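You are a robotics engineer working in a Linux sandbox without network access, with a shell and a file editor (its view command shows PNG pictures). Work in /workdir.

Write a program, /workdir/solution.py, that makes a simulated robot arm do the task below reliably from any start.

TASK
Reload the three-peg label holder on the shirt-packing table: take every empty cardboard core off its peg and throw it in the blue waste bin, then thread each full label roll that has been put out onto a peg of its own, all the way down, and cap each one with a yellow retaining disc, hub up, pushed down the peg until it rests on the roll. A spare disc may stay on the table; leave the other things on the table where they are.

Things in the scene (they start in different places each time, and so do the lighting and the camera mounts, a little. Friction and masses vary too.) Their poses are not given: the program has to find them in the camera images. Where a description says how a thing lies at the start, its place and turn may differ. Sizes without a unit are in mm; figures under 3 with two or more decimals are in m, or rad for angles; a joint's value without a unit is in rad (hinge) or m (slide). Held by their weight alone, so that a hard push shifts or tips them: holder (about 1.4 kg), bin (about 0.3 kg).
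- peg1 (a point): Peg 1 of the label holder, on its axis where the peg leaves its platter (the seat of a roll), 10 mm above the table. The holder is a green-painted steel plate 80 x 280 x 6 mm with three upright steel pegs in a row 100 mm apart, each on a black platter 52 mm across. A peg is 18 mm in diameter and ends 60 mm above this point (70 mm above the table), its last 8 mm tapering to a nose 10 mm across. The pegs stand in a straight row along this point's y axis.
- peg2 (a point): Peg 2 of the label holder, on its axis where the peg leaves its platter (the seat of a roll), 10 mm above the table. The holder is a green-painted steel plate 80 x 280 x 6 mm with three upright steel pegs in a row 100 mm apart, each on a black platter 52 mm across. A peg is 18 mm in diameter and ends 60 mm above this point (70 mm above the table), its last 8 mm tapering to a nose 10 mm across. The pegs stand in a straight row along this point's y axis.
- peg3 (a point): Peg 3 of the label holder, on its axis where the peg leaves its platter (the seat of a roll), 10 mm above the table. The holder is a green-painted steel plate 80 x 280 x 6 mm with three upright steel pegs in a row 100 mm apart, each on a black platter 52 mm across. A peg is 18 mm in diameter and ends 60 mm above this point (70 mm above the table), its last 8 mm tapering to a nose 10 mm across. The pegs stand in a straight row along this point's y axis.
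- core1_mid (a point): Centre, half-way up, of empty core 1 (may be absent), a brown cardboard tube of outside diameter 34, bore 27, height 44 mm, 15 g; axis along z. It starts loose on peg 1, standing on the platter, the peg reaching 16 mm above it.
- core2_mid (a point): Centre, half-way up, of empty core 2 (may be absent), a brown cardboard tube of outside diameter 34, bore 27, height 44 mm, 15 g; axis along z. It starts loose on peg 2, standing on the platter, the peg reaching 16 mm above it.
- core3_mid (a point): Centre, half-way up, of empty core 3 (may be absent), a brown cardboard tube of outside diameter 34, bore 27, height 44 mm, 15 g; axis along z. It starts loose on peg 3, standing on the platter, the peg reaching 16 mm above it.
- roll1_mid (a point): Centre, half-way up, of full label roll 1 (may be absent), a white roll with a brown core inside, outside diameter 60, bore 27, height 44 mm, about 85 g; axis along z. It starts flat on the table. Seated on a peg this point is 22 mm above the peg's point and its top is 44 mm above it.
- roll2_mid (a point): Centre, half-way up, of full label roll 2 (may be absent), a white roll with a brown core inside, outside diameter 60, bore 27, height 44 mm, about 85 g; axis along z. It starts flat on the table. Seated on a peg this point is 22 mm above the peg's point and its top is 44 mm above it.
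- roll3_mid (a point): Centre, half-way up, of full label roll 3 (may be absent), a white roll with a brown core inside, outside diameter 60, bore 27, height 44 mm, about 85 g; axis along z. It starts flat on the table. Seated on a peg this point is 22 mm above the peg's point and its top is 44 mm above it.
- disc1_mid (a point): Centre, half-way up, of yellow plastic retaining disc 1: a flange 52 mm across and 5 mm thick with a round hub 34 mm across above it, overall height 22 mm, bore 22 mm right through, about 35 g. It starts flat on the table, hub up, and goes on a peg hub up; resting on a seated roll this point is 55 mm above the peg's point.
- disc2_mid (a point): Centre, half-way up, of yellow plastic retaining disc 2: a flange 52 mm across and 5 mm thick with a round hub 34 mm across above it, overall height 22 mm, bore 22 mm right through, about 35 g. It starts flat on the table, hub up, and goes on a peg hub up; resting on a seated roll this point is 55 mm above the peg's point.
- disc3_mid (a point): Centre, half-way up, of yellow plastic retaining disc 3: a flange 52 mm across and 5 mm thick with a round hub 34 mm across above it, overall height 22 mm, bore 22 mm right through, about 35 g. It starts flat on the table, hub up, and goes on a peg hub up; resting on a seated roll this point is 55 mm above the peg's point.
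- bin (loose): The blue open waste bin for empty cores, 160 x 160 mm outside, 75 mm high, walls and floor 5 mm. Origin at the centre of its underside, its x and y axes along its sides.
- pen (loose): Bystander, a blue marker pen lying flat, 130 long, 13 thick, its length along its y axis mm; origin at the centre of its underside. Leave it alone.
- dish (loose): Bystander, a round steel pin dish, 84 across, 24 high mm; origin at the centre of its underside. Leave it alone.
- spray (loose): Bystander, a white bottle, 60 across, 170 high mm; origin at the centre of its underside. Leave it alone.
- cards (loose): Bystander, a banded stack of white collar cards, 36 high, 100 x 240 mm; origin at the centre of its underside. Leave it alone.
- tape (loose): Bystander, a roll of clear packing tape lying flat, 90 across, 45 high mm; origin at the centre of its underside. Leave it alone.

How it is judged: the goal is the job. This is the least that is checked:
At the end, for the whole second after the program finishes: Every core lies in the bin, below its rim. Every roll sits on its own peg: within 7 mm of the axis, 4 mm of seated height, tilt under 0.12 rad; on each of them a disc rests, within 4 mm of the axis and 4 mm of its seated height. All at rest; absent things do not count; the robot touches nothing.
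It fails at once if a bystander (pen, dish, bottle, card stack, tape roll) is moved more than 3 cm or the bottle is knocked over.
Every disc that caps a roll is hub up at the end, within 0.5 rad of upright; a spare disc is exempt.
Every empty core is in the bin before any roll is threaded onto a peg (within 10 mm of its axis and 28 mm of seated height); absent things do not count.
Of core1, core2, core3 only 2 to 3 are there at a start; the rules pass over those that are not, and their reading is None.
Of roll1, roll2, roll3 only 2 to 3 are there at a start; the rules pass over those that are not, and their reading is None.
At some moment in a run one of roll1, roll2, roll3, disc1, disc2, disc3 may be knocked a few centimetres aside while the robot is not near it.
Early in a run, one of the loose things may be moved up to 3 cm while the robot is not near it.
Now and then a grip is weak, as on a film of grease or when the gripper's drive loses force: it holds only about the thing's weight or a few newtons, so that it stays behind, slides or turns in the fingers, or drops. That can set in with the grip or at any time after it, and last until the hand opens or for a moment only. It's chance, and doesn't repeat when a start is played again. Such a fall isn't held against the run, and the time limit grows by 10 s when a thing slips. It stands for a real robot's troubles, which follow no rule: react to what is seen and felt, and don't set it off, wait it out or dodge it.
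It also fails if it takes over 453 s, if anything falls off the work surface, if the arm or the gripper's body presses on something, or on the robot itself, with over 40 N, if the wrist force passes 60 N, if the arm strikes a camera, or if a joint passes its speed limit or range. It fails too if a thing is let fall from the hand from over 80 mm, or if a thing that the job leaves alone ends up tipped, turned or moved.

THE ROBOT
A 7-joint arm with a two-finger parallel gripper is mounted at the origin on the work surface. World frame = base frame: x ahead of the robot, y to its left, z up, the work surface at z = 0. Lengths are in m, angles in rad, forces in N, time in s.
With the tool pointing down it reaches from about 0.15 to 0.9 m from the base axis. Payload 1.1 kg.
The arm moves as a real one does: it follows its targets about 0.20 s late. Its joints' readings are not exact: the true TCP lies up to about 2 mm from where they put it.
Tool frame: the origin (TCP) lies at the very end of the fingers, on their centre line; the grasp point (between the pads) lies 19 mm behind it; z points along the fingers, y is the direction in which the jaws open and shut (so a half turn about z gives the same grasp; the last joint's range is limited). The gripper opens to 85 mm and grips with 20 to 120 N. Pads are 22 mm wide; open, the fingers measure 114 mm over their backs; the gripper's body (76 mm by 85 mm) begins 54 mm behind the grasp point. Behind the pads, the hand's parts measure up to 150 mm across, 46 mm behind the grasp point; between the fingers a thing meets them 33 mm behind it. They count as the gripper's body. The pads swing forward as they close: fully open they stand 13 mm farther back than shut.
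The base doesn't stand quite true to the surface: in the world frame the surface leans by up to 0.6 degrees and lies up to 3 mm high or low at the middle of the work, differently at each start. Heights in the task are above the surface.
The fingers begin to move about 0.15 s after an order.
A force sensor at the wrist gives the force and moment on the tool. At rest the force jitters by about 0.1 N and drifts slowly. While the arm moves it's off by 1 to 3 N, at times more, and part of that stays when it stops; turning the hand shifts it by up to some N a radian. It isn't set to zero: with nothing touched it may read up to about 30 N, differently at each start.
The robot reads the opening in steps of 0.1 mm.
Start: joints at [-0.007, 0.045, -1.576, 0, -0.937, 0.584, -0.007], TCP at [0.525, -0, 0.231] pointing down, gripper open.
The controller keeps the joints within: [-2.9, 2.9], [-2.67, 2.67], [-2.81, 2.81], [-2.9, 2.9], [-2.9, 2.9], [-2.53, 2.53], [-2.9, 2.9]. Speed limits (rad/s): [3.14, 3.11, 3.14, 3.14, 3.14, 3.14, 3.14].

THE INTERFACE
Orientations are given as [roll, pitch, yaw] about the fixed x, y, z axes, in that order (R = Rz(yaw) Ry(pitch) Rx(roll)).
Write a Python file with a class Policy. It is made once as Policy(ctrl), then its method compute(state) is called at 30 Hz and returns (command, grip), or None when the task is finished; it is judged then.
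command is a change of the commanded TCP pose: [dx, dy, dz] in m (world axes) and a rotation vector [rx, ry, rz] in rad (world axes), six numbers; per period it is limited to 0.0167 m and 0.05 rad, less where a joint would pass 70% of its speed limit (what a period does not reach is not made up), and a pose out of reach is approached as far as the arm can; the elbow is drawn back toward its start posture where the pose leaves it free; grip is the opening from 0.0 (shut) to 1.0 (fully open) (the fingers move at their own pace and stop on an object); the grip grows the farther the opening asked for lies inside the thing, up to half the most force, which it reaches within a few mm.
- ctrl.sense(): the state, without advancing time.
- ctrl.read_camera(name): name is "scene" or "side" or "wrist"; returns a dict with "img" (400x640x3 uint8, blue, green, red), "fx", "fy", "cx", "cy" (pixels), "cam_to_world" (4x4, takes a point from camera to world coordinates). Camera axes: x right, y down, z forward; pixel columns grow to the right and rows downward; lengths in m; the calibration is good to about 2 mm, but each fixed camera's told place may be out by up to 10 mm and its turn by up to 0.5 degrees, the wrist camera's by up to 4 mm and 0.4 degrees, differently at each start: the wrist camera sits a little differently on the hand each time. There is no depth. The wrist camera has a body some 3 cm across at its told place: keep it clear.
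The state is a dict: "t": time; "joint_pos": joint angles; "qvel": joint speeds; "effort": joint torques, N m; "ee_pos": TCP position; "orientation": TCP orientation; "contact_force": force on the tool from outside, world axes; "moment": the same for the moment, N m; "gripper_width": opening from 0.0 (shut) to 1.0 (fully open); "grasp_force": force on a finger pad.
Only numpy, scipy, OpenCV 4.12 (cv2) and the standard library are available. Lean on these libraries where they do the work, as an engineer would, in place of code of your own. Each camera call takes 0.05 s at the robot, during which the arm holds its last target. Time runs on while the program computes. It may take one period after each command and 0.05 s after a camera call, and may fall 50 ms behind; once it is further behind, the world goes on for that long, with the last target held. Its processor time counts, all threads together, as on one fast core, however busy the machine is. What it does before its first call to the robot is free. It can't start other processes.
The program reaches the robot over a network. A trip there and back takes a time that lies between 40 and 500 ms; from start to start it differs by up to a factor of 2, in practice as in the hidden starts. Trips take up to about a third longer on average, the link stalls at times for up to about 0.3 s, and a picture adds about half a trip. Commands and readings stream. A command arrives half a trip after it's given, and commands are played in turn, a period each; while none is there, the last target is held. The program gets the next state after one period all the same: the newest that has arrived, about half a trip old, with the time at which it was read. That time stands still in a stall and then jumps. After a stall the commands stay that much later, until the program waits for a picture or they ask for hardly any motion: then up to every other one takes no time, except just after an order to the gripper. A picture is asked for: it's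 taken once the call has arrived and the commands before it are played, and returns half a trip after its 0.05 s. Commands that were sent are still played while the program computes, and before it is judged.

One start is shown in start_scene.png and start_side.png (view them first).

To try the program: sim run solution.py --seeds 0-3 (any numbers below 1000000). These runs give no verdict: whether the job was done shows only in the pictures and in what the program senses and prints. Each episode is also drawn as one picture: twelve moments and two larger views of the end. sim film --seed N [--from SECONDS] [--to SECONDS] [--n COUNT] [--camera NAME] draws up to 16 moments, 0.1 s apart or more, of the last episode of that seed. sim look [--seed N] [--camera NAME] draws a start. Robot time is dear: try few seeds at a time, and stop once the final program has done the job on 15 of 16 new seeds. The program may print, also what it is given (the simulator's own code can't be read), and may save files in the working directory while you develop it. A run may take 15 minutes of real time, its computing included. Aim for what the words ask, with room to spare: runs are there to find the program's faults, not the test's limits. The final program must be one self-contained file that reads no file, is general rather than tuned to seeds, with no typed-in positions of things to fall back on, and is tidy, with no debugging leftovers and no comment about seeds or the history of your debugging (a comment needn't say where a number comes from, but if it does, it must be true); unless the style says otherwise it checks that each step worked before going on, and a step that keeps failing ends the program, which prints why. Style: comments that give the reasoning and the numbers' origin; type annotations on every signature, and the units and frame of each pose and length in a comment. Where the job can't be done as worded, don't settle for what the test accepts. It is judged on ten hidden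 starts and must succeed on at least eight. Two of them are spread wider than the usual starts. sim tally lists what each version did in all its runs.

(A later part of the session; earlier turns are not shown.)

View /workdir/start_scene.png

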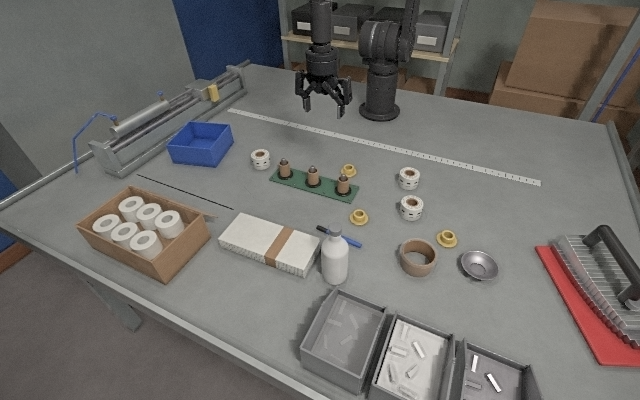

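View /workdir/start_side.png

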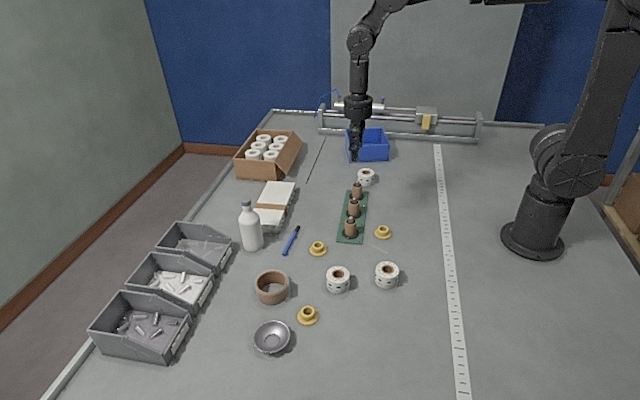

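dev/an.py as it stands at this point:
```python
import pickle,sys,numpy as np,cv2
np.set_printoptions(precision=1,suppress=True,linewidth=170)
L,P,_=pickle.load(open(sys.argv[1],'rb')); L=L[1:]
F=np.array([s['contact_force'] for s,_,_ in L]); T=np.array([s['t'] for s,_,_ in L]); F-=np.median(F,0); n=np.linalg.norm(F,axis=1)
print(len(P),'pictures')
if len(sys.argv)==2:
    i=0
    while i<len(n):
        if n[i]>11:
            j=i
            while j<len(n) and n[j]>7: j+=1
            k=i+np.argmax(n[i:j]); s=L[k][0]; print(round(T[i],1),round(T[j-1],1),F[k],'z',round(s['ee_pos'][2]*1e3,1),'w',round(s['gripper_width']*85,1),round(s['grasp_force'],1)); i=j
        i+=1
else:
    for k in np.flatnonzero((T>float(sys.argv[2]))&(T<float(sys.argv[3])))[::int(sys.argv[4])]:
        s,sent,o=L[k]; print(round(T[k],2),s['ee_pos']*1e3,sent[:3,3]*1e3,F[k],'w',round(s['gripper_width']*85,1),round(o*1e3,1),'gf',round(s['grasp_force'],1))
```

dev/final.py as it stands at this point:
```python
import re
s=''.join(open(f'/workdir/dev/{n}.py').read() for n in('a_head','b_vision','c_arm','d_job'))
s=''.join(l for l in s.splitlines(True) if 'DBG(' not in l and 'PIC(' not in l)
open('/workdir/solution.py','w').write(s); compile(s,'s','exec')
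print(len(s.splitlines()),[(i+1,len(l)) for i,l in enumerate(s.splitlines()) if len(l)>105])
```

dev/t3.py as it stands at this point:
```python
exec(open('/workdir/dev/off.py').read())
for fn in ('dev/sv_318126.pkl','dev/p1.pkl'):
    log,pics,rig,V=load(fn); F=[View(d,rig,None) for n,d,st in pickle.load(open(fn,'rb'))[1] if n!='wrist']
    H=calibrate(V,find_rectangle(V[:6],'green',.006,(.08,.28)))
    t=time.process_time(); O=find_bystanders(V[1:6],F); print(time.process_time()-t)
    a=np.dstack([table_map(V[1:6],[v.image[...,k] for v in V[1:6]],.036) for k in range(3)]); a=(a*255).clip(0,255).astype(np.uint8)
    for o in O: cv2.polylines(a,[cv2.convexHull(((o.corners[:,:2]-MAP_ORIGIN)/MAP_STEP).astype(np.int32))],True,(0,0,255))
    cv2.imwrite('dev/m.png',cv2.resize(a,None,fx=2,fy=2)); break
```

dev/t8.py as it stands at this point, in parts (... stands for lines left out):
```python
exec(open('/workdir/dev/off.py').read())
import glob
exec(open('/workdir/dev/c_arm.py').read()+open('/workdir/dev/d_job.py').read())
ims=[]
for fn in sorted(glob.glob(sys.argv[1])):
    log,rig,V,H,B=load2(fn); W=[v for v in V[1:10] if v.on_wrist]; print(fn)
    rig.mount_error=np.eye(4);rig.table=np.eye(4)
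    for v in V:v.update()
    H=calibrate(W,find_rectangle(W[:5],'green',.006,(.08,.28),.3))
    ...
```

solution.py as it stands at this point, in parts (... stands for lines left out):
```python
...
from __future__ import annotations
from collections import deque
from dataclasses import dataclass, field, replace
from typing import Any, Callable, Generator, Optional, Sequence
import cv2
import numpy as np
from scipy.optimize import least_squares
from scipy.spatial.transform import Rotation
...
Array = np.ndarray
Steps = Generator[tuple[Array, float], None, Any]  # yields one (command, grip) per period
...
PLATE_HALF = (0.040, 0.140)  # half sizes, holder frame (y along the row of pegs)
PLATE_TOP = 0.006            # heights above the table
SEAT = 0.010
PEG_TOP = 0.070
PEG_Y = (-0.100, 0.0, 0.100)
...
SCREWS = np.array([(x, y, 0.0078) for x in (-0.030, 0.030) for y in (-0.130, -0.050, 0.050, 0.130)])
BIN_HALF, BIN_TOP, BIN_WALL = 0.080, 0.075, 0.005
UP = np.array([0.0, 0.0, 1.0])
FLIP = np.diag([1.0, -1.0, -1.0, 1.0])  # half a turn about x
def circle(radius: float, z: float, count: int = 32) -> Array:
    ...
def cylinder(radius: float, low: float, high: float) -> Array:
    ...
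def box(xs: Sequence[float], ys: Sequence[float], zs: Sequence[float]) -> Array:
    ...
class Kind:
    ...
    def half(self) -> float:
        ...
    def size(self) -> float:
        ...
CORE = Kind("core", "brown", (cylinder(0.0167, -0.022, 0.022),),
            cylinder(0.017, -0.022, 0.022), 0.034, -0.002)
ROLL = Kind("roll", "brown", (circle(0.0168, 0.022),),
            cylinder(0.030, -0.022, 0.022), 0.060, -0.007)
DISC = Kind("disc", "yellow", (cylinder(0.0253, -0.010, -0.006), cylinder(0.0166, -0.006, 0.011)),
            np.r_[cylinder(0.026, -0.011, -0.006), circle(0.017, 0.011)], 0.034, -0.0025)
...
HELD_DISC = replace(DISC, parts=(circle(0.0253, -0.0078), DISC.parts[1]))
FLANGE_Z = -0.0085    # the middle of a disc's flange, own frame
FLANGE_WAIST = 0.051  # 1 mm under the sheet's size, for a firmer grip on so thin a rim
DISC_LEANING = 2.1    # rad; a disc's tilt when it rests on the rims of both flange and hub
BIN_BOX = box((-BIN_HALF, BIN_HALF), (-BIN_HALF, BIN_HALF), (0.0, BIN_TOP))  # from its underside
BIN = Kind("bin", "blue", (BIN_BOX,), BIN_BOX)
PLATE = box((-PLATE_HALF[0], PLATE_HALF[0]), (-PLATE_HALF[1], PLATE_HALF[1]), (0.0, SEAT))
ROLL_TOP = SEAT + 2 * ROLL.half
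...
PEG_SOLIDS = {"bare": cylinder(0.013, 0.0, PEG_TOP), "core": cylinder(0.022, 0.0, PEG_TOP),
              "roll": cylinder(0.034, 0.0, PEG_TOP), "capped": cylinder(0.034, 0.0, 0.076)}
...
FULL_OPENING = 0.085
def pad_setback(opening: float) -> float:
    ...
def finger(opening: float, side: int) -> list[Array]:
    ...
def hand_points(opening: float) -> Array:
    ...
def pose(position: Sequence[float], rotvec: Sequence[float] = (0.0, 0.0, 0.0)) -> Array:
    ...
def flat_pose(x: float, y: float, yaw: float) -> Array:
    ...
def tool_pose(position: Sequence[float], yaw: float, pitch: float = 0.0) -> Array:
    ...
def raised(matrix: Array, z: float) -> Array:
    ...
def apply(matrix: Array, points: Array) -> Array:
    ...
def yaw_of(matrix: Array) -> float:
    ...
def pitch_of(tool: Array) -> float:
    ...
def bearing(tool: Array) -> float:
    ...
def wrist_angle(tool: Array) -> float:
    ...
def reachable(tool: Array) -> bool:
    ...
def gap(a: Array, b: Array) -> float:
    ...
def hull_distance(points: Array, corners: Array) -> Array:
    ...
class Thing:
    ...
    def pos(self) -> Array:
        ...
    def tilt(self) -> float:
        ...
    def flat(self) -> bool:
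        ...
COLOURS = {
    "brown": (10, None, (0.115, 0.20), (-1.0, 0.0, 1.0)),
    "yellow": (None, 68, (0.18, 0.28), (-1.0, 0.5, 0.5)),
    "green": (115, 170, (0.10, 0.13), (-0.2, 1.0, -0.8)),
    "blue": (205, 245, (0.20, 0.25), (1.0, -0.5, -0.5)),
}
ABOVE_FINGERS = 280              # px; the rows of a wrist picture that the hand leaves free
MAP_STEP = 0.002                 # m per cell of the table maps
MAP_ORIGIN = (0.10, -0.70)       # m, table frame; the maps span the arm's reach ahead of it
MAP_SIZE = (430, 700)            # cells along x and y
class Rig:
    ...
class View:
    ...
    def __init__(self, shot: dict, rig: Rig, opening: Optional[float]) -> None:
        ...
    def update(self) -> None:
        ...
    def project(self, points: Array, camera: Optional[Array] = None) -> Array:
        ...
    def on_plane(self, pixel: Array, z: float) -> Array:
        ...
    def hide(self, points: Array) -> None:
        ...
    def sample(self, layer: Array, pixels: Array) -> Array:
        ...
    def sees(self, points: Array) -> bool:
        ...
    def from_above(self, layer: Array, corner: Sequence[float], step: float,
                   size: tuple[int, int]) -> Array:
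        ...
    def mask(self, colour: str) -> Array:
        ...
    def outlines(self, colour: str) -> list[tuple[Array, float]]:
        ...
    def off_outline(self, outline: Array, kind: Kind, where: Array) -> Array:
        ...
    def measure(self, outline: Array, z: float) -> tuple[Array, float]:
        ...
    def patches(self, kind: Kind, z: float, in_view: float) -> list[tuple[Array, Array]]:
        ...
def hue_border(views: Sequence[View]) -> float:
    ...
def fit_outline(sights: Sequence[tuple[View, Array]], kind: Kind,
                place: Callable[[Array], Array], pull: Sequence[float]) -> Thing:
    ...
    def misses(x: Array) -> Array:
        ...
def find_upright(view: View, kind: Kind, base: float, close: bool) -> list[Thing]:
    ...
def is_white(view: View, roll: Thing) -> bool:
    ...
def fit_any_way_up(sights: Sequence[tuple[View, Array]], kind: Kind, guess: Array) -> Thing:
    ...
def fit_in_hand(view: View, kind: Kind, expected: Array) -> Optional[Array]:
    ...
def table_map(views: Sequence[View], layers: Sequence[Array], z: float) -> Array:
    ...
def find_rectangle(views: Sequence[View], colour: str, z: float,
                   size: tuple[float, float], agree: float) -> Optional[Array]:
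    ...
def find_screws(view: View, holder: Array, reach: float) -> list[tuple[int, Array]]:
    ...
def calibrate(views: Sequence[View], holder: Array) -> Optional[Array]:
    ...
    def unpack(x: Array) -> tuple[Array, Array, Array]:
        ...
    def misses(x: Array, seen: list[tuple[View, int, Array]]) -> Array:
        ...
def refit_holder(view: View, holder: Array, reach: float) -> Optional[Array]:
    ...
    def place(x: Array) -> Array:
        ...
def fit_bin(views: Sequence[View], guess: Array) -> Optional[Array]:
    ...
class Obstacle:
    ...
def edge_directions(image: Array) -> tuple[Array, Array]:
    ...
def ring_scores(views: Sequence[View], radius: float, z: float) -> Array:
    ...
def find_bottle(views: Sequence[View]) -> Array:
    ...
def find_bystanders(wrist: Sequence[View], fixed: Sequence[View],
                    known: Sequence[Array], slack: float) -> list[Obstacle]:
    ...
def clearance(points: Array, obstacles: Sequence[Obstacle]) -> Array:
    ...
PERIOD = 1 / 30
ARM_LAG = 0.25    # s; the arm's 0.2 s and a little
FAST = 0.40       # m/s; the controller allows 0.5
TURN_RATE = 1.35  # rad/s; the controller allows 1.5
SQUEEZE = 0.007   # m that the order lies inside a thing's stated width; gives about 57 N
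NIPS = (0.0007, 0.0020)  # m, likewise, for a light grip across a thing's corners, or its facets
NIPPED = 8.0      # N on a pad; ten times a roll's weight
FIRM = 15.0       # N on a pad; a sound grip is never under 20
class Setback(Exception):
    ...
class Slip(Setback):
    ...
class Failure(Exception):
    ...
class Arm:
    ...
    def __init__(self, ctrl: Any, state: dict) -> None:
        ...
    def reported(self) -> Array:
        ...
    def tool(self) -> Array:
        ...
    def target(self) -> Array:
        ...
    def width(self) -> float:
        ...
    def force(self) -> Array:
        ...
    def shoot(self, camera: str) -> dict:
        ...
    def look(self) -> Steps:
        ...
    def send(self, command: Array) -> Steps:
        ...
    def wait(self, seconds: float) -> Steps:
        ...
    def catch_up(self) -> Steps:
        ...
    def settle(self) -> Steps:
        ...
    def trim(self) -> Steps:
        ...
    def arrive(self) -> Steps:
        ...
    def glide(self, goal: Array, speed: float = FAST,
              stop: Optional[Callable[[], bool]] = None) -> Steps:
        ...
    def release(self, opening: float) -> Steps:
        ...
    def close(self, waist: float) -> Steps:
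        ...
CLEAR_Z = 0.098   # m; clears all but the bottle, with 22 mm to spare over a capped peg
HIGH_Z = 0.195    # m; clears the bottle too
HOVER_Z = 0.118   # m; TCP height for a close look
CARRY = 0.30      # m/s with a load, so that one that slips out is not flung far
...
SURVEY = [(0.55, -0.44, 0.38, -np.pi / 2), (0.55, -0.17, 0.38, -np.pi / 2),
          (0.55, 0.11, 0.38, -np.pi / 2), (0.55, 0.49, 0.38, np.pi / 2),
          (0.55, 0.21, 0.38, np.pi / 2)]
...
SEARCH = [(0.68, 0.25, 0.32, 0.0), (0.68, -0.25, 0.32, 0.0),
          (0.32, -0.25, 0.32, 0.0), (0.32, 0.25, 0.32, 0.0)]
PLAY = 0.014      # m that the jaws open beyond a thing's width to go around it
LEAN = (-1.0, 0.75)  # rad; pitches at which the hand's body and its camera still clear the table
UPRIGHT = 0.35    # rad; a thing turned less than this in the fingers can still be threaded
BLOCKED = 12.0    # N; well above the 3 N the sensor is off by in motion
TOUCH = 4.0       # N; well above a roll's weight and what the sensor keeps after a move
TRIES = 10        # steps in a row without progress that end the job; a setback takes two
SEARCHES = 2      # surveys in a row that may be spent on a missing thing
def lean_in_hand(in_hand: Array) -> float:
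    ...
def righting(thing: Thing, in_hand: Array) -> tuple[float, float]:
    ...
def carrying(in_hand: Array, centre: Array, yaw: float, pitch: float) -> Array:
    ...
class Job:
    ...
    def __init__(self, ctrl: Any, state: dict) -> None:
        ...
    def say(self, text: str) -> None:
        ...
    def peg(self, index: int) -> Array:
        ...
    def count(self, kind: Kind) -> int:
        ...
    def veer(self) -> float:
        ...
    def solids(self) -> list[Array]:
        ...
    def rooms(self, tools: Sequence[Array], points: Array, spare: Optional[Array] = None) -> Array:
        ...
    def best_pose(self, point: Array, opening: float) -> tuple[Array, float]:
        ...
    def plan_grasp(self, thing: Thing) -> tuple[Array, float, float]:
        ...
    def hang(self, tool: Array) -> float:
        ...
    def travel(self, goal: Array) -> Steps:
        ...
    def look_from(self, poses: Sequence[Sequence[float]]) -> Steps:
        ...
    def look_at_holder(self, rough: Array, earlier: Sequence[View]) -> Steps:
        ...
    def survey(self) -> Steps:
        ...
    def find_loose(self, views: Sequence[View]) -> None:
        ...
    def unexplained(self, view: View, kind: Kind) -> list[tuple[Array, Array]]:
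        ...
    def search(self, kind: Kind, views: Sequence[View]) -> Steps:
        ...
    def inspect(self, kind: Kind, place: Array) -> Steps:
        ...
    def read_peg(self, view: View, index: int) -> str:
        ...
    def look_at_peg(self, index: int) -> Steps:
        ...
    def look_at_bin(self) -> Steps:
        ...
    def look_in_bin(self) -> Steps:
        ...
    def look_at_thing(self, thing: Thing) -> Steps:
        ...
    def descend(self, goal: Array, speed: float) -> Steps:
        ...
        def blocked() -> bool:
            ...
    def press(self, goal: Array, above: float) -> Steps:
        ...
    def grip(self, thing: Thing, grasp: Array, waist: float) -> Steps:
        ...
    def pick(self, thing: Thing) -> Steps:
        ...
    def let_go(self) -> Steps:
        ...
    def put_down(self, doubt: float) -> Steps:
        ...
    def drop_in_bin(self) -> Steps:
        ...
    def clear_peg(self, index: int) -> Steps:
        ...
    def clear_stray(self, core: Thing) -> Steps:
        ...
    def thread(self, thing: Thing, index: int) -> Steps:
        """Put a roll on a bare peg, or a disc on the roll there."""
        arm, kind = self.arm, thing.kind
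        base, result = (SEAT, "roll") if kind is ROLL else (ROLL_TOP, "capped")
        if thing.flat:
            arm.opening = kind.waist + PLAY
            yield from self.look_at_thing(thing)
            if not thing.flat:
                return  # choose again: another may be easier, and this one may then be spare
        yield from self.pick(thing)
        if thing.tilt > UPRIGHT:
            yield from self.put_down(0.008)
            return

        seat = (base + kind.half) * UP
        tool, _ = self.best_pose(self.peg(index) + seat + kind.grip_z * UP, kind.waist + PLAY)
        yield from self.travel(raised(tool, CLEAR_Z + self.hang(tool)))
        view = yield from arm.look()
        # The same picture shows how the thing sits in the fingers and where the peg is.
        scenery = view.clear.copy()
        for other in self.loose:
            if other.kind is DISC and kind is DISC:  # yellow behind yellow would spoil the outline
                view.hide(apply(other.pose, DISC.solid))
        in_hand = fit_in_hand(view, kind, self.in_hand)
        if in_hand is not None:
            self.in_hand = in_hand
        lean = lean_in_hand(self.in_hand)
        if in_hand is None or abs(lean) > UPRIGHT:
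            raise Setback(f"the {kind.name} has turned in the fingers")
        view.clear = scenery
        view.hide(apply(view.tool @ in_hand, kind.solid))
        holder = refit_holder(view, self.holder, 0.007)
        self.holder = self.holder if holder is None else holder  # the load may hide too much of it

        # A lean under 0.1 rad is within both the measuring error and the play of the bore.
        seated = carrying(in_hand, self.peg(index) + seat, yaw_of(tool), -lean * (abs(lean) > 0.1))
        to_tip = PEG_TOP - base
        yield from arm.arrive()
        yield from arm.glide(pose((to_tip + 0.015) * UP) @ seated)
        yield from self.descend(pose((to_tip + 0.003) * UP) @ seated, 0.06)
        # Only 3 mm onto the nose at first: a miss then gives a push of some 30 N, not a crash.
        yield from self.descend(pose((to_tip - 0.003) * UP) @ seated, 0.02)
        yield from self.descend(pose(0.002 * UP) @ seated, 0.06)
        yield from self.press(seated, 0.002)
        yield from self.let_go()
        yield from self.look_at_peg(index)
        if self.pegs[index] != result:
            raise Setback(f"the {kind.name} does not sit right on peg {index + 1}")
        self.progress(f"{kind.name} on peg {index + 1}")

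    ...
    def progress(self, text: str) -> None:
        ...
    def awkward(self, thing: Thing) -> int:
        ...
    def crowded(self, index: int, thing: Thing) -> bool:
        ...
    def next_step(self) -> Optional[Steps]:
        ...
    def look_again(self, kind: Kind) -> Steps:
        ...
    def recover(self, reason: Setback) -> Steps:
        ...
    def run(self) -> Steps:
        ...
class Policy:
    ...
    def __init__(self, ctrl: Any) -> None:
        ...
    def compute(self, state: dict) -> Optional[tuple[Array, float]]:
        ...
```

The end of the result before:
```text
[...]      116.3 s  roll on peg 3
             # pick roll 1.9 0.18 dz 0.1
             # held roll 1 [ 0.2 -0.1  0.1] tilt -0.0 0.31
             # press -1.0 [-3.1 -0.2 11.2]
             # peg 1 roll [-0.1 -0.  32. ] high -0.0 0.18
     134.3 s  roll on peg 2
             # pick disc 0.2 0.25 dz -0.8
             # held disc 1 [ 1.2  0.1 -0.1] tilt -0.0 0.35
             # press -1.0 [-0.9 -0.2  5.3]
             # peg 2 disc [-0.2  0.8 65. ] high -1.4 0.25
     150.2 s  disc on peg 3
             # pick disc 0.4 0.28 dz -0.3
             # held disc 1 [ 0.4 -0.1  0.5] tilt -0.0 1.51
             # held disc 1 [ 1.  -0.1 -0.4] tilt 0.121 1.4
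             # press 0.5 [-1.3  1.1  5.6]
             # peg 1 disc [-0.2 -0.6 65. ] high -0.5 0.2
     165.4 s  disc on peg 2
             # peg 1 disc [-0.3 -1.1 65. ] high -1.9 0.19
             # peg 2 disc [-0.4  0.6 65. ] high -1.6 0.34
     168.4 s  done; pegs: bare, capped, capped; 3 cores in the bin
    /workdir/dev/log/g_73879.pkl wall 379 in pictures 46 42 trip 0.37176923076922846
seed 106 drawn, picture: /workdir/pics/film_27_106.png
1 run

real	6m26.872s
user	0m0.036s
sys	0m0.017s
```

```bash
cd /workdir && python3 dev/an.py dev/log/g_73879.pkl 109.5 114.8 5; cat > dev/t25.py <<'EOF'
exec(open('/workdir/dev/off.py').read())
fn='/workdir/dev/log/g_73879.pkl'
log,rig,V,H,B=load2(fn); pics=pickle.load(open(fn,'rb'))[1]; rig.hue_border=41.
out=[]
for v,p in zip(V,pics):
    if v.t>135 and v.st['gripper_width']<.4:
        im=p[1]['img'].copy(); m=v.mask('yellow'); im2=im.copy(); im2[m>0]=(255,0,255)
        big=cv2.resize(im[170:370,140:460],None,fx=2,fy=2)
        for o,_ in v.outlines('yellow'):
            for q in o: cv2.circle(big,((q-(140,170))*2+.5).astype(int),1,(0,0,255),-1)
        out.append(np.hstack([big,im2]))
cv2.imwrite('dev/m.png',np.vstack(out))
EOF
python3 dev/t25.py
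```

View /workdir/dev/m.png

```text
42 pictures
109.52 [666.3 119.8  83.8] [666.4 119.5  69.6] [ 0.3  0.2 -0.8] w 57.8 53.0 gf 17.9
109.73 [666.4 119.8  81.8] [666.5 119.5  60.3] [-0.1  0.  -0.8] w 57.8 53.0 gf 17.9
109.87 [666.4 119.8  77.6] [666.5 119.6  50.5] [-0.1  0.8 -0.5] w 57.8 53.0 gf 17.9
110.02 [666.3 119.8  70.5] [666.6 119.7  41.4] [-0.1  0.2 -1.3] w 57.8 53.0 gf 17.9
110.18 [666.4 119.8  62.6] [666.7 119.7  34.1] [ 0.5  0.7 -0.5] w 57.8 53.0 gf 17.9
110.4 [666.4 120.   49.6] [666.7 119.7  29.7] [ 0.4  1.2 -0.9] w 57.8 53.0 gf 17.9
110.54 [666.5 120.   42.1] [666.7 119.7  28.9] [-0.2 -0.1 -1.4] w 57.8 53.0 gf 17.9
110.68 [666.5 120.   35.8] [666.7 119.7  28.9] [-0.5  0.2 -0.8] w 57.8 53.0 gf 17.9
110.87 [666.5 120.   30.6] [666.7 119.7  28.9] [-0.1  0.2 -1.3] w 57.8 53.0 gf 17.9
111.07 [666.7 120.   29.2] [666.7 119.7  28.9] [-0.3  0.1 -0.5] w 57.8 53.0 gf 17.9
111.14 [666.8 120.   29.2] [666.7 119.7  27.4] [ 0.   0.4 -0.7] w 57.8 53.0 gf 17.9
111.39 [666.9 120.   29.1] [666.7 119.7  27.4] [-0.1  0.4 -0.4] w 57.8 53.0 gf 17.9
111.52 [666.9 120.1  29. ] [666.7 119.7  27.4] [ 0.1  0.5 -0.5] w 57.8 53.0 gf 17.9
111.73 [666.6 120.   27.8] [666.7 119.7  27.4] [ 0.   0.3 -1.5] w 57.8 53.0 gf 17.9
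111.87 [666.5 119.9  27.4] [666.7 119.7  25.9] [-0.1  0.4 -0.4] w 57.8 53.0 gf 17.9
112.05 [666.5 120.   27.4] [666.7 119.7  25.9] [-0.1  0.3 -0.4] w 57.8 53.0 gf 17.9
112.21 [666.7 120.   27.3] [666.7 119.7  25.9] [-0.5  0.4  0. ] w 57.8 53.0 gf 17.9
112.39 [666.7 120.   26.5] [666.7 119.7  25.9] [-0.7 -0.4  1.9] w 57.8 53.0 gf 17.9
112.57 [666.9 120.1  26.3] [666.7 119.7  25.1] [-0.7 -0.4  2. ] w 57.8 53.0 gf 17.9
112.65 [666.9 120.   26.2] [666.7 119.7  24.4] [-0.5 -0.4  2.2] w 57.8 53.0 gf 17.9
112.89 [666.9 120.   26. ] [666.7 119.7  24.4] [-0.1 -0.3  2. ] w 57.8 53.0 gf 17.9
113.05 [666.9 120.   25.3] [666.7 119.7  24.4] [-0.1 -0.2  1.7] w 57.8 53.0 gf 17.9
113.19 [666.9 120.   24.6] [666.7 119.7  24.4] [-0.1 -0.2  2. ] w 57.8 53.0 gf 17.9
113.39 [666.9 120.   24.5] [666.7 119.8  23.1] [ 0.1 -0.1  2.1] w 57.8 53.0 gf 17.9
113.55 [666.9 120.   24.4] [666.7 119.8  22.9] [0.2 0.  1.8] w 57.8 53.0 gf 17.9
113.72 [666.9 120.   24.4] [666.7 119.8  22.9] [-0.1 -0.2  2.1] w 57.8 53.0 gf 17.9
113.88 [666.8 120.1  23.3] [666.7 119.8  22.9] [ 0.6 -0.   2.1] w 57.8 53.0 gf 17.9
114.06 [666.7 120.1  22.9] [666.7 119.8  22.9] [0.8 0.2 1.5] w 57.8 71.8 gf 17.9
114.18 [666.7 120.1  22.9] [666.7 119.8  22.9] [0.8 0.4 1.8] w 57.8 71.8 gf 17.9
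114.34 [666.7 120.1  22.9] [666.7 119.8  22.9] [0.5 0.4 1.8] w 57.8 71.8 gf 17.9
114.57 [666.4 120.1  22.5] [666.7 119.8  22.9] [0.4 0.6 0.1] w 71.4 71.8 gf 0.0
114.7 [666.3 120.   22.4] [666.7 119.7  28.2] [0.4 0.4 0.3] w 71.8 71.8 gf 0.0
```

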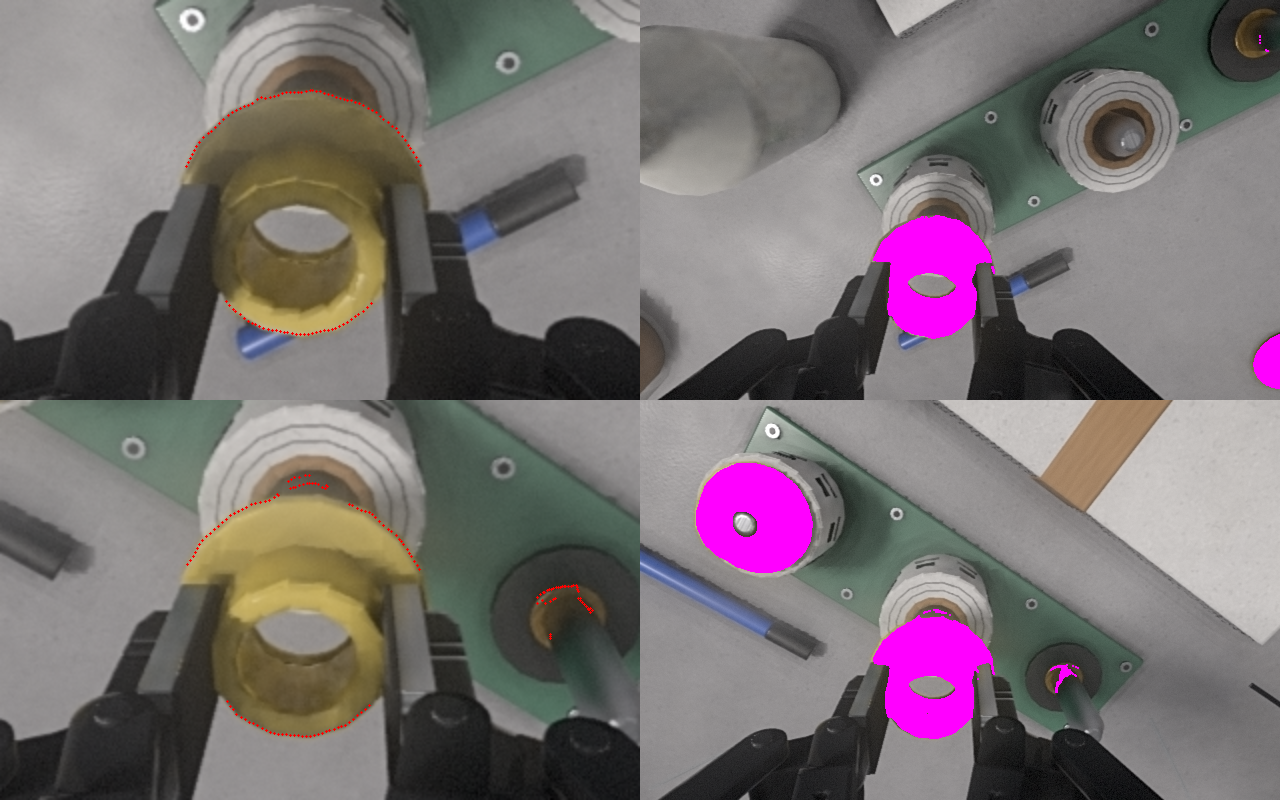

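```bash
cd /workdir && cat > dev/t26.py <<'EOF'
exec(open('/workdir/dev/off.py').read())
import glob
R=[]
def DBG(*a): R.append(a[3:])
for fn in sorted(glob.glob('/workdir/dev/log/[abeg]_*.pkl')):
    log,pics,(m,t,H,B)=pickle.load(open(fn,'rb'))
    st=log[0][0]; T=pose(st['ee_pos'],Rotation.from_euler('xyz',st['orientation']).as_rotvec())
    rig=Rig(np.linalg.inv(T)@pics[0][1]['cam_to_world'],m,t)
    mk=lambda p: View(p[1],rig,p[2]['gripper_width']*.085)
    rig.hue_border=hue_border([mk(p) for p in pics if p[0]=='wrist'][1:6] if 0 else [mk(p) for p in [q for q in pics if q[0]=='wrist'][1:6]])
    for p in pics:
        if p[0]=='wrist' and p[2]['gripper_width']<.39 and p[2]['ee_pos'][2]<.13:
            v=mk(p); pegs=[apply(H,(0,y,0)) for y in PEG_Y]; f=min(pegs,key=lambda q:gap(q,v.tool[:3,3]))
            if gap(f,v.tool[:3,3])>.01: continue
            E=pose((0,0,-.0025))@FLIP; R.clear(); fit_in_hand(v,DISC,E); a=list(R); R.clear()
            v.hide(f+circle(.016,ROLL_TOP)); fit_in_hand(v,DISC,E); print(fn[-11:],round(p[2]['t']),a,'|',R)
EOF
OMP_NUM_THREADS=1 OPENBLAS_NUM_THREADS=1 python3 dev/t26.py | sed 's/np.float64//g; s/array//g'
```

```text
a_25805.pkl 27 [] | []
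a_25805.pkl 39 [] | []
a_25805.pkl 126 [(([ 1.7,  0.2, -4.4]), 'tilt', (0.0), 0.32)] | [(([ 1.7,  0.2, -4.3]), 'tilt', (0.0), 0.25)]
a_25805.pkl 143 [(([ 2.1,  0.3, -4.8]), 'tilt', (-0.0), 0.35)] | [(([ 1.9,  0.2, -4.5]), 'tilt', (-0.0), 0.27)]
a_25805.pkl 160 [(([ 2.4,  0.3, -4.4]), 'tilt', (-0.0), 0.33)] | [(([ 2.2,  0.2, -4.2]), 'tilt', (-0.0), 0.25)]
a_55145.pkl 30 [] | []
a_55145.pkl 43 [] | []
a_55145.pkl 77 [] | []
a_55145.pkl 175 [(([ 2.1, -0.2, -5.6]), 'tilt', (0.0), 0.43)] | [(([ 2.5, -0. , -6. ]), 'tilt', (0.0), 0.3)]
a_55145.pkl 197 [(([ 2.1, -0.2, -4.9]), 'tilt', (0.0), 0.43)] | [(([ 2.7, -0.1, -5.6]), 'tilt', (0.0), 0.31)]
a_55145.pkl 221 [(([ 2.1, -0.3, -5.4]), 'tilt', (0.0), 0.37)] | [(([ 2.5, -0.1, -5.9]), 'tilt', (0.0), 0.32)]
b_01470.pkl 149 [(([ 0.5,  0.3, -1.5]), 'tilt', (-0.0), 0.35)] | [(([ 0.6,  0.4, -1.6]), 'tilt', (-0.0), 0.27)]
b_01470.pkl 167 [(([ 1.4,  0.3, -1.6]), 'tilt', (-0.0), 0.35)] | [(([ 1.5,  0.3, -1.7]), 'tilt', (-0.0), 0.31)]
b_01470.pkl 189 [(([ 2.4,  0.2, -2. ]), 'tilt', (-0.0), 0.31)] | [(([ 2.5,  0.2, -2.1]), 'tilt', (-0.0), 0.28)]
b_36657.pkl 148 [(([ 1. ,  0.1, -1.1]), 'tilt', (-0.0), 0.35)] | [(([ 1.1,  0.2, -1.2]), 'tilt', (-0.0), 0.25)]
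b_36657.pkl 165 [(([ 1.9,  0.1, -1.9]), 'tilt', (-0.0), 0.29)] | [(([ 1.9,  0.1, -1.9]), 'tilt', (-0.0), 0.24)]
b_36657.pkl 185 [(([ 1.3,  0.1, -1. ]), 'tilt', (0.0), 0.34)] | [(([ 1.3,  0.1, -0.9]), 'tilt', (0.0), 0.25)]
b_94981.pkl 175 [(([ 1.2,  0.1, -1.8]), 'tilt', (0.0), 0.31)] | [(([ 1.1,  0.1, -1.8]), 'tilt', (0.0), 0.33)]
b_94981.pkl 193 [(([-0.7, -0. , -1.5]), 'tilt', (-0.0), 0.32)] | [(([-0.7, -0. , -1.5]), 'tilt', (-0.0), 0.32)]
b_94981.pkl 215 [(([ 1.4, -0.1, -1.9]), 'tilt', (-0.0), 0.35)] | [(([ 1.4, -0.1, -2. ]), 'tilt', (-0.0), 0.36)]
e_11769.pkl 249 [(([ -1. ,  10.8, -24.4]), 'tilt', (0.0), 10.93), (([-13. ,   8.7, -17.6]), 'tilt', (-0.6), 5.84)] | [(([ -1. ,  10.8, -24.4]), 'tilt', (0.0), 10.93), (([-13. ,   8.7, -17.6]), 'tilt', (-0.6), 5.84)]
e_11769.pkl 292 [(([ 15.6,   0.9, -37.9]), 'tilt', (0.0), 6.52), (([ 15.1,   1. , -37. ]), 'tilt', (0.079), 6.47)] | [(([ 13.3,   1. , -36.6]), 'tilt', (0.0), 8.13), (([ 15. ,   0.6, -39.8]), 'tilt', (-0.173), 7.96)]
e_11769.pkl 314 [(([ 0.7, -0.2,  0.7]), 'tilt', (-0.0), 0.32)] | [(([ 0.5, -0.2,  0.9]), 'tilt', (-0.0), 0.28)]
e_30341.pkl 193 [] | []
e_30341.pkl 231 [(([0.4, 0.2, 0.8]), 'tilt', (-0.0), 0.29)] | [(([0.3, 0.2, 1. ]), 'tilt', (-0.0), 0.25)]
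e_30341.pkl 248 [(([0.6, 0.1, 1. ]), 'tilt', (0.0), 0.29)] | [(([0.4, 0. , 1.2]), 'tilt', (0.0), 0.24)]
e_80450.pkl 209 [(([-0.1, -0.6,  1.7]), 'tilt', (0.0), 0.39)] | [(([ 0.2, -0.5,  1.4]), 'tilt', (0.0), 0.34)]
e_80450.pkl 226 [(([ 0.4, -0.5,  1.2]), 'tilt', (0.0), 0.34)] | [(([ 0.7, -0.4,  0.9]), 'tilt', (0.0), 0.31)]
g_73879.pkl 144 [(([ 1.2,  0.1, -0.1]), 'tilt', (-0.0), 0.35)] | [(([0.9, 0.1, 0.1]), 'tilt', (-0.0), 0.28)]
g_73879.pkl 159 [(([ 0.4, -0.1,  0.5]), 'tilt', (-0.0), 1.51), (([ 1. , -0.1, -0.4]), 'tilt', (0.121), 1.4)] | [(([-0.1, -0.2,  1.1]), 'tilt', (-0.0), 0.26)]
```

```bash
cd /workdir && python3 - <<'EOF'
p='dev/d_job.py'; s=open(p).read()
a='''        for other in self.loose:
            if other.kind is DISC and kind is DISC:  # yellow behind yellow would spoil the outline
                view.hide(apply(other.pose, DISC.solid))
'''
b='''        if kind is DISC:  # yellow behind it would spoil its outline, and a roll's bore can look yellow
            view.hide(self.peg(index) + circle(0.016, ROLL_TOP))
            for other in self.loose:
                if other.kind is DISC:
                    view.hide(apply(other.pose, DISC.solid))
'''
assert a in s; open(p,'w').write(s.replace(a,b))
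EOF
python3 dev/final.py; grep -n -i "dbg\|pic(\|seed\|debug" solution.py; python3 - <<'EOF'
import ast
t=ast.parse(open('/workdir/solution.py').read())
names={n.id for n in ast.walk(t) if isinstance(n,ast.Name) and isinstance(n.ctx,ast.Load)}|{n.attr for n in ast.walk(t) if isinstance(n,ast.Attribute) and isinstance(n.ctx,ast.Load)}
for n in ast.walk(t):
    if isinstance(n,ast.FunctionDef):
        if n.returns is None or any(a.annotation is None for a in n.args.args if a.arg!='self'): print('unannotated',n.name)
        if n.name not in names and not n.name.startswith('__'): print('unused',n.name)
    if isinstance(n,(ast.Name,ast.Attribute)) and isinstance(n.ctx,ast.Store):
        k=getattr(n,'id',None) or n.attr
        if k not in names and k!='_': print('unread',k,n.lineno)
EOF
md5sum solution.py; time sim run solution.py --seeds 107-110
```

```text
1570 []
unused compute
df999572bc7402e575fc9bae850027cc  solution.py
seed 107: ran (175.53 s, 4.09 s of it while the program computed)
  peaks (forces smoothed over 0.04 s; joint_speed as a share of its limit): {'wrist_N': 17.28, 'joint_speed': 0.43}
  printed:
      20.8 s  pegs: core, core, bare; on the table: roll, roll, roll, disc, disc, disc
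      34.7 s  1 of 2 cores in the bin
      48.0 s  2 of 2 cores in the bin
      68.8 s  pegs: bare, bare, bare; on the table: roll, disc, roll, disc, roll, disc
      87.5 s  roll on peg 3
     105.1 s  roll on peg 2
     123.9 s  roll on peg 1
     138.3 s  disc on peg 2
     153.8 s  disc on peg 1
     171.8 s  disc on peg 3
     174.0 s  done; pegs: capped, capped, capped; 2 cores in the bin
seed 108: ran (146.16 s, 4.24 s of it while the program computed)
  peaks (forces smoothed over 0.04 s; joint_speed as a share of its limit): {'wrist_N': 15.45, 'joint_speed': 0.51}
  printed:
      21.2 s  pegs: bare, core, core; on the table: roll, disc, roll, disc, disc
      36.2 s  1 of 2 cores in the bin
      53.0 s  2 of 2 cores in the bin
      74.1 s  pegs: bare, bare, bare; on the table: roll, roll, disc, disc, disc
      92.8 s  roll on peg 2
     109.6 s  roll on peg 1
     125.7 s  disc on peg 2
     142.3 s  disc on peg 1
     144.6 s  done; pegs: capped, capped, bare; 2 cores in the bin
seed 109: ran (189.14 s, 3.98 s of it while the program computed)
  peaks (forces smoothed over 0.04 s; joint_speed as a share of its limit): {'wrist_N': 13.09, 'joint_speed': 0.41}
  printed:
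      20.9 s  pegs: core, core, core; on the table: roll, roll, disc, disc, roll, disc
      35.1 s  1 of 3 cores in the bin
      48.9 s  2 of 3 cores in the bin
      63.4 s  3 of 3 cores in the bin
      83.2 s  pegs: bare, bare, bare; on the table: roll, roll, disc, disc, disc, roll
     101.5 s  roll on peg 2
     118.0 s  roll on peg 3
     136.8 s  roll on peg 1
     151.9 s  disc on peg 3
     168.1 s  disc on peg 2
     185.3 s  disc on peg 1
     187.6 s  done; pegs: capped, capped, capped; 3 cores in the bin
seed 110: ran (155.72 s, 4.93 s of it while the program computed)
  peaks (forces smoothed over 0.04 s; joint_speed as a share of its limit): {'wrist_N': 17.98, 'joint_speed': 0.45}
  printed:
      20.9 s  pegs: core, core, core; on the table: roll, roll, disc, disc, disc
      35.8 s  1 of 3 cores in the bin
      49.8 s  2 of 3 cores in the bin
      64.8 s  3 of 3 cores in the bin
      85.3 s  pegs: bare, bare, bare; on the table: roll, roll, disc, disc, disc
     102.9 s  roll on peg 3
     121.0 s  roll on peg 2
     136.8 s  disc on peg 2
     151.8 s  disc on peg 3
     154.2 s  done; pegs: bare, capped, capped; 3 cores in the bin
seed 107 drawn, picture: /workdir/pics/film_31_107.png
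seed 108 drawn, picture: /workdir/pics/film_31_108.png
seed 109 drawn, picture: /workdir/pics/film_31_109.png
seed 110 drawn, picture: /workdir/pics/film_31_110.png
4 run

real	6m48.067s
user	0m0.035s
sys	0m0.011s
```

View /workdir/pics/film_31_107.png

View /workdir/pics/film_31_108.png

View /workdir/pics/film_31_109.png

View /workdir/pics/film_31_110.png

```bash
cd /workdir && sim tally | tail -5
```

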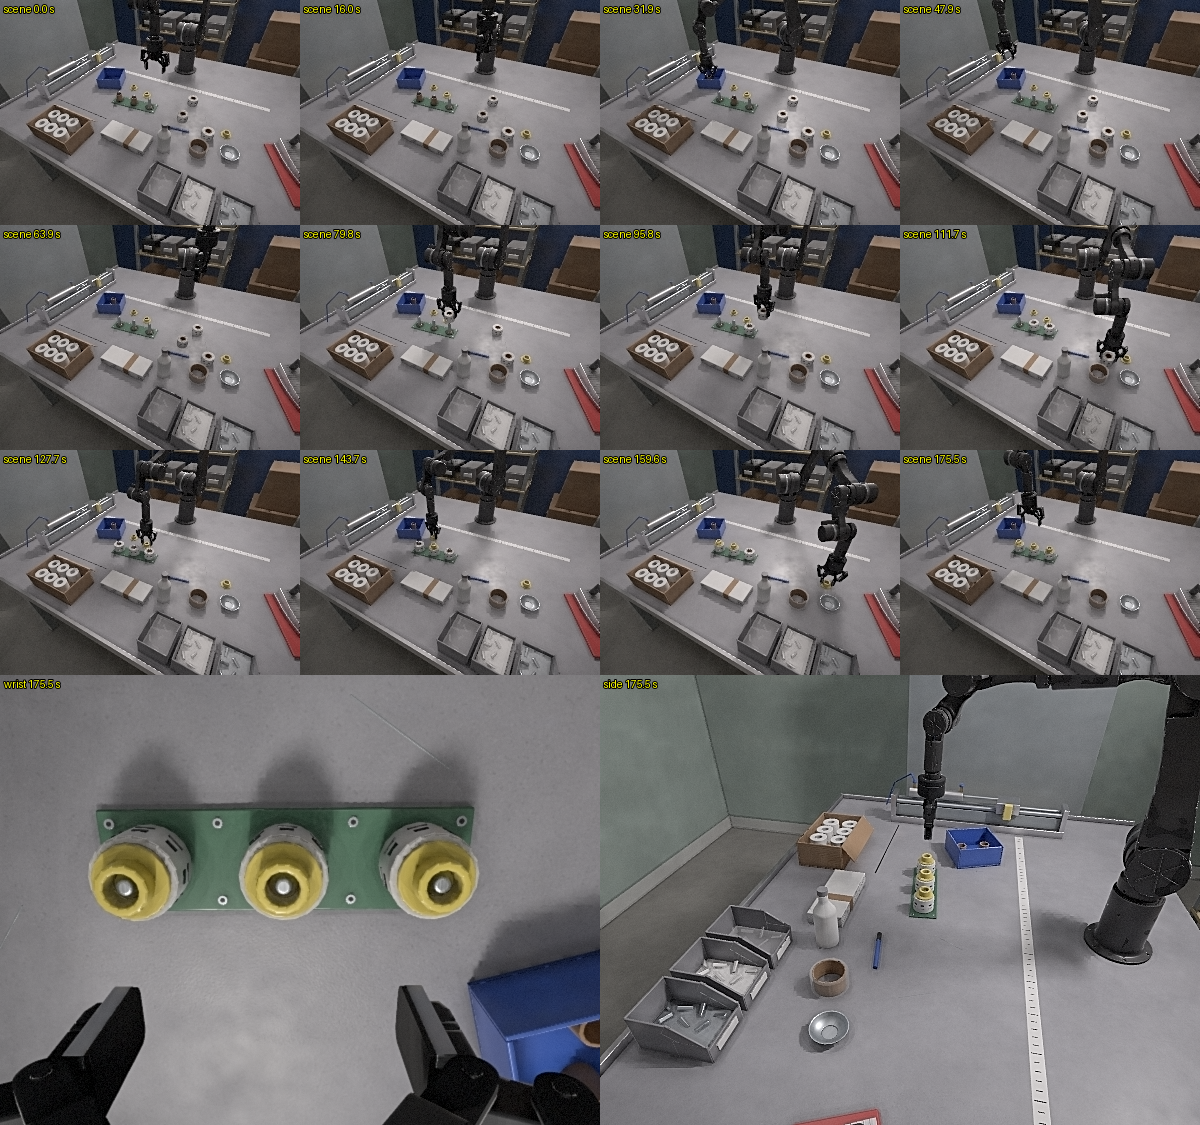

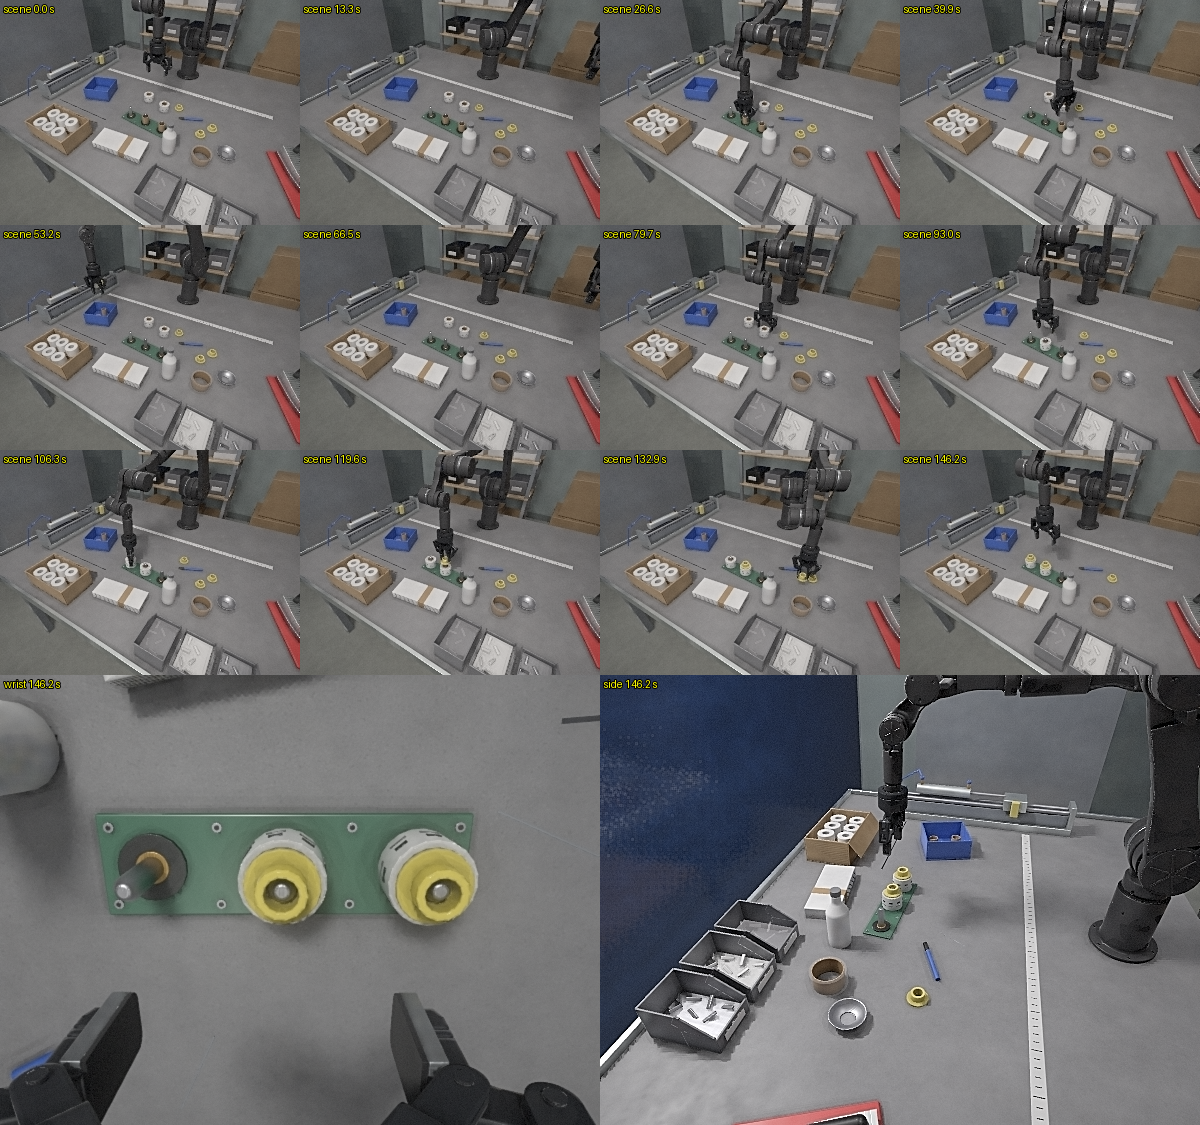

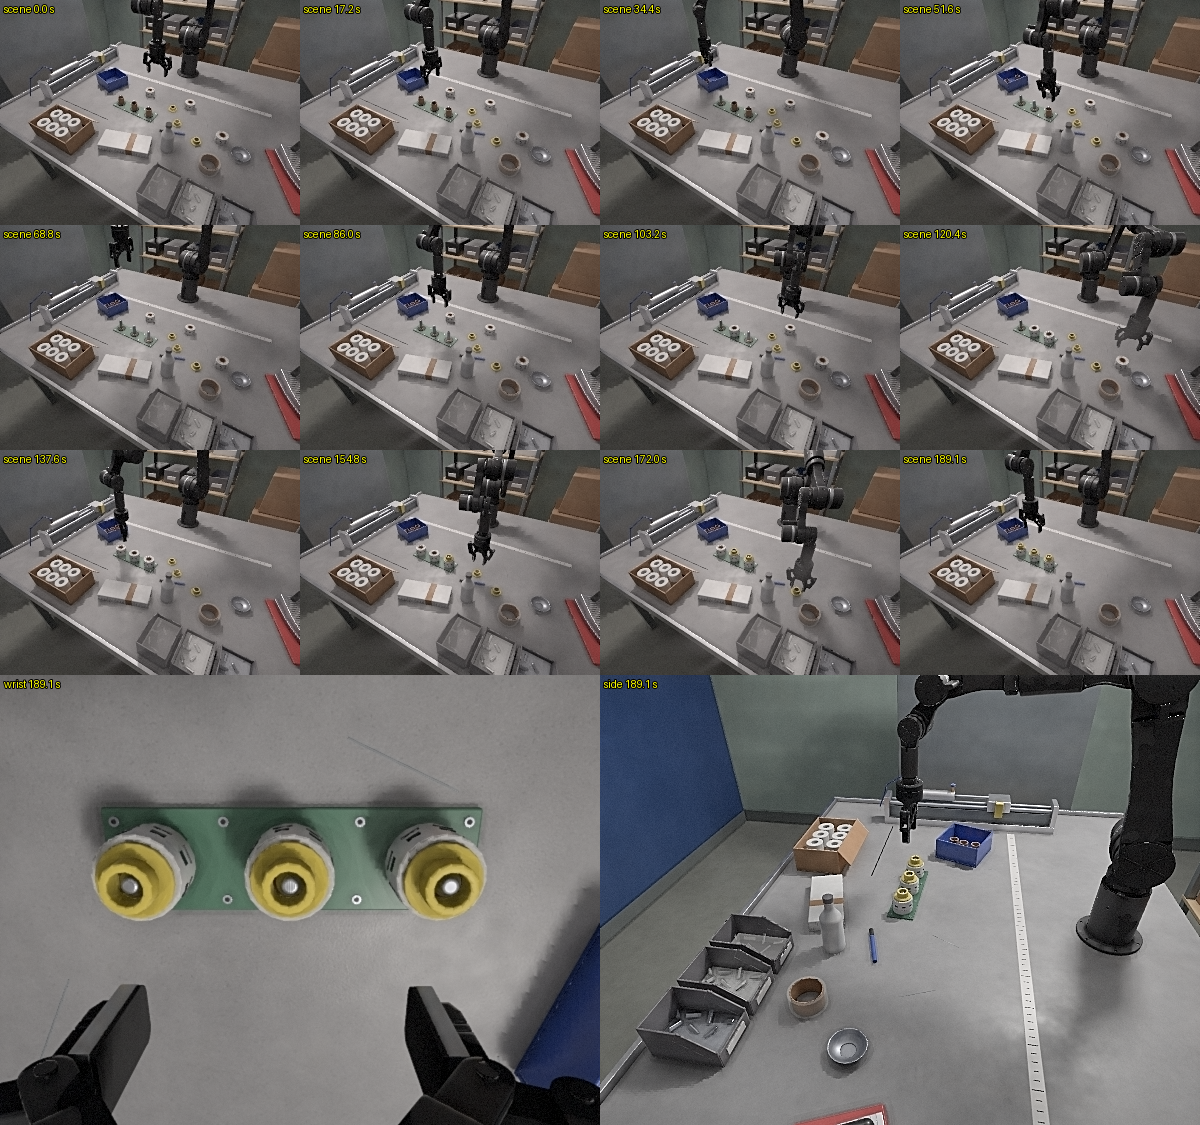

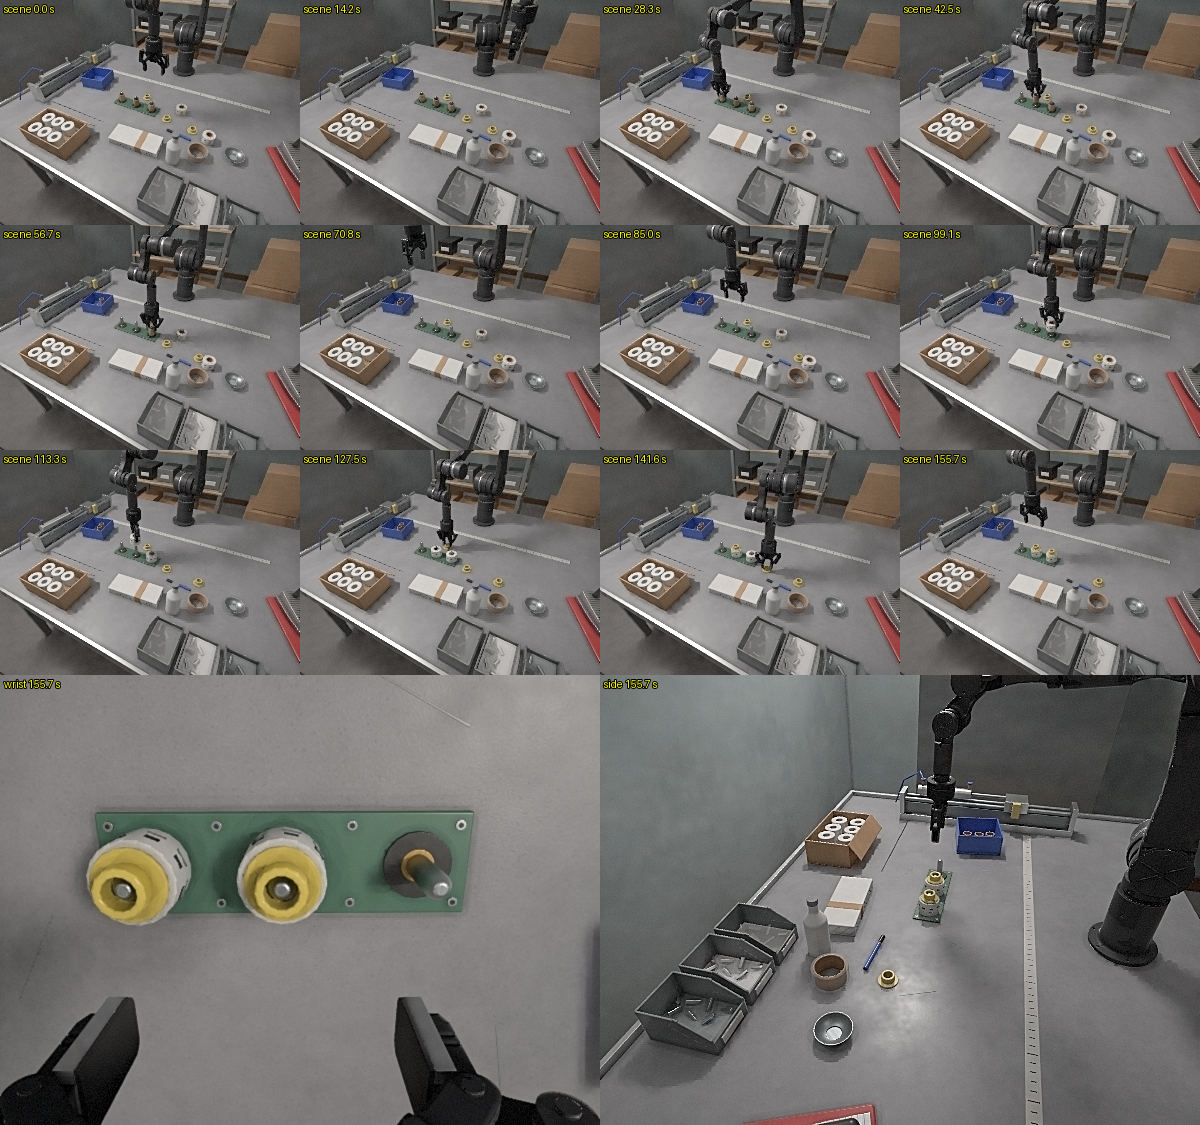

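```text
version 11, solution.py: 3 runs, on seeds 100-102; peak wrist force 39 N, highest fall 17 mm, largest shift of a thing to be left alone 1 mm
version 12, solution.py: 4 runs, on seeds 103-106; peak wrist force 18 N, highest fall 18 mm, largest shift of a thing to be left alone 0 mm
version 13, dev/run.py: 1 runs, on seeds 106; peak wrist force 1 N, highest fall 0 mm, largest shift of a thing to be left alone 0 mm
version 14, dev/run.py: 1 runs, on seeds 106; peak wrist force 14 N, highest fall 17 mm, largest shift of a thing to be left alone 0 mm
version 15, solution.py as it stands: 4 runs, on seeds 107-110; peak wrist force 18 N, highest fall 18 mm, largest shift of a thing to be left alone 0 mm
```

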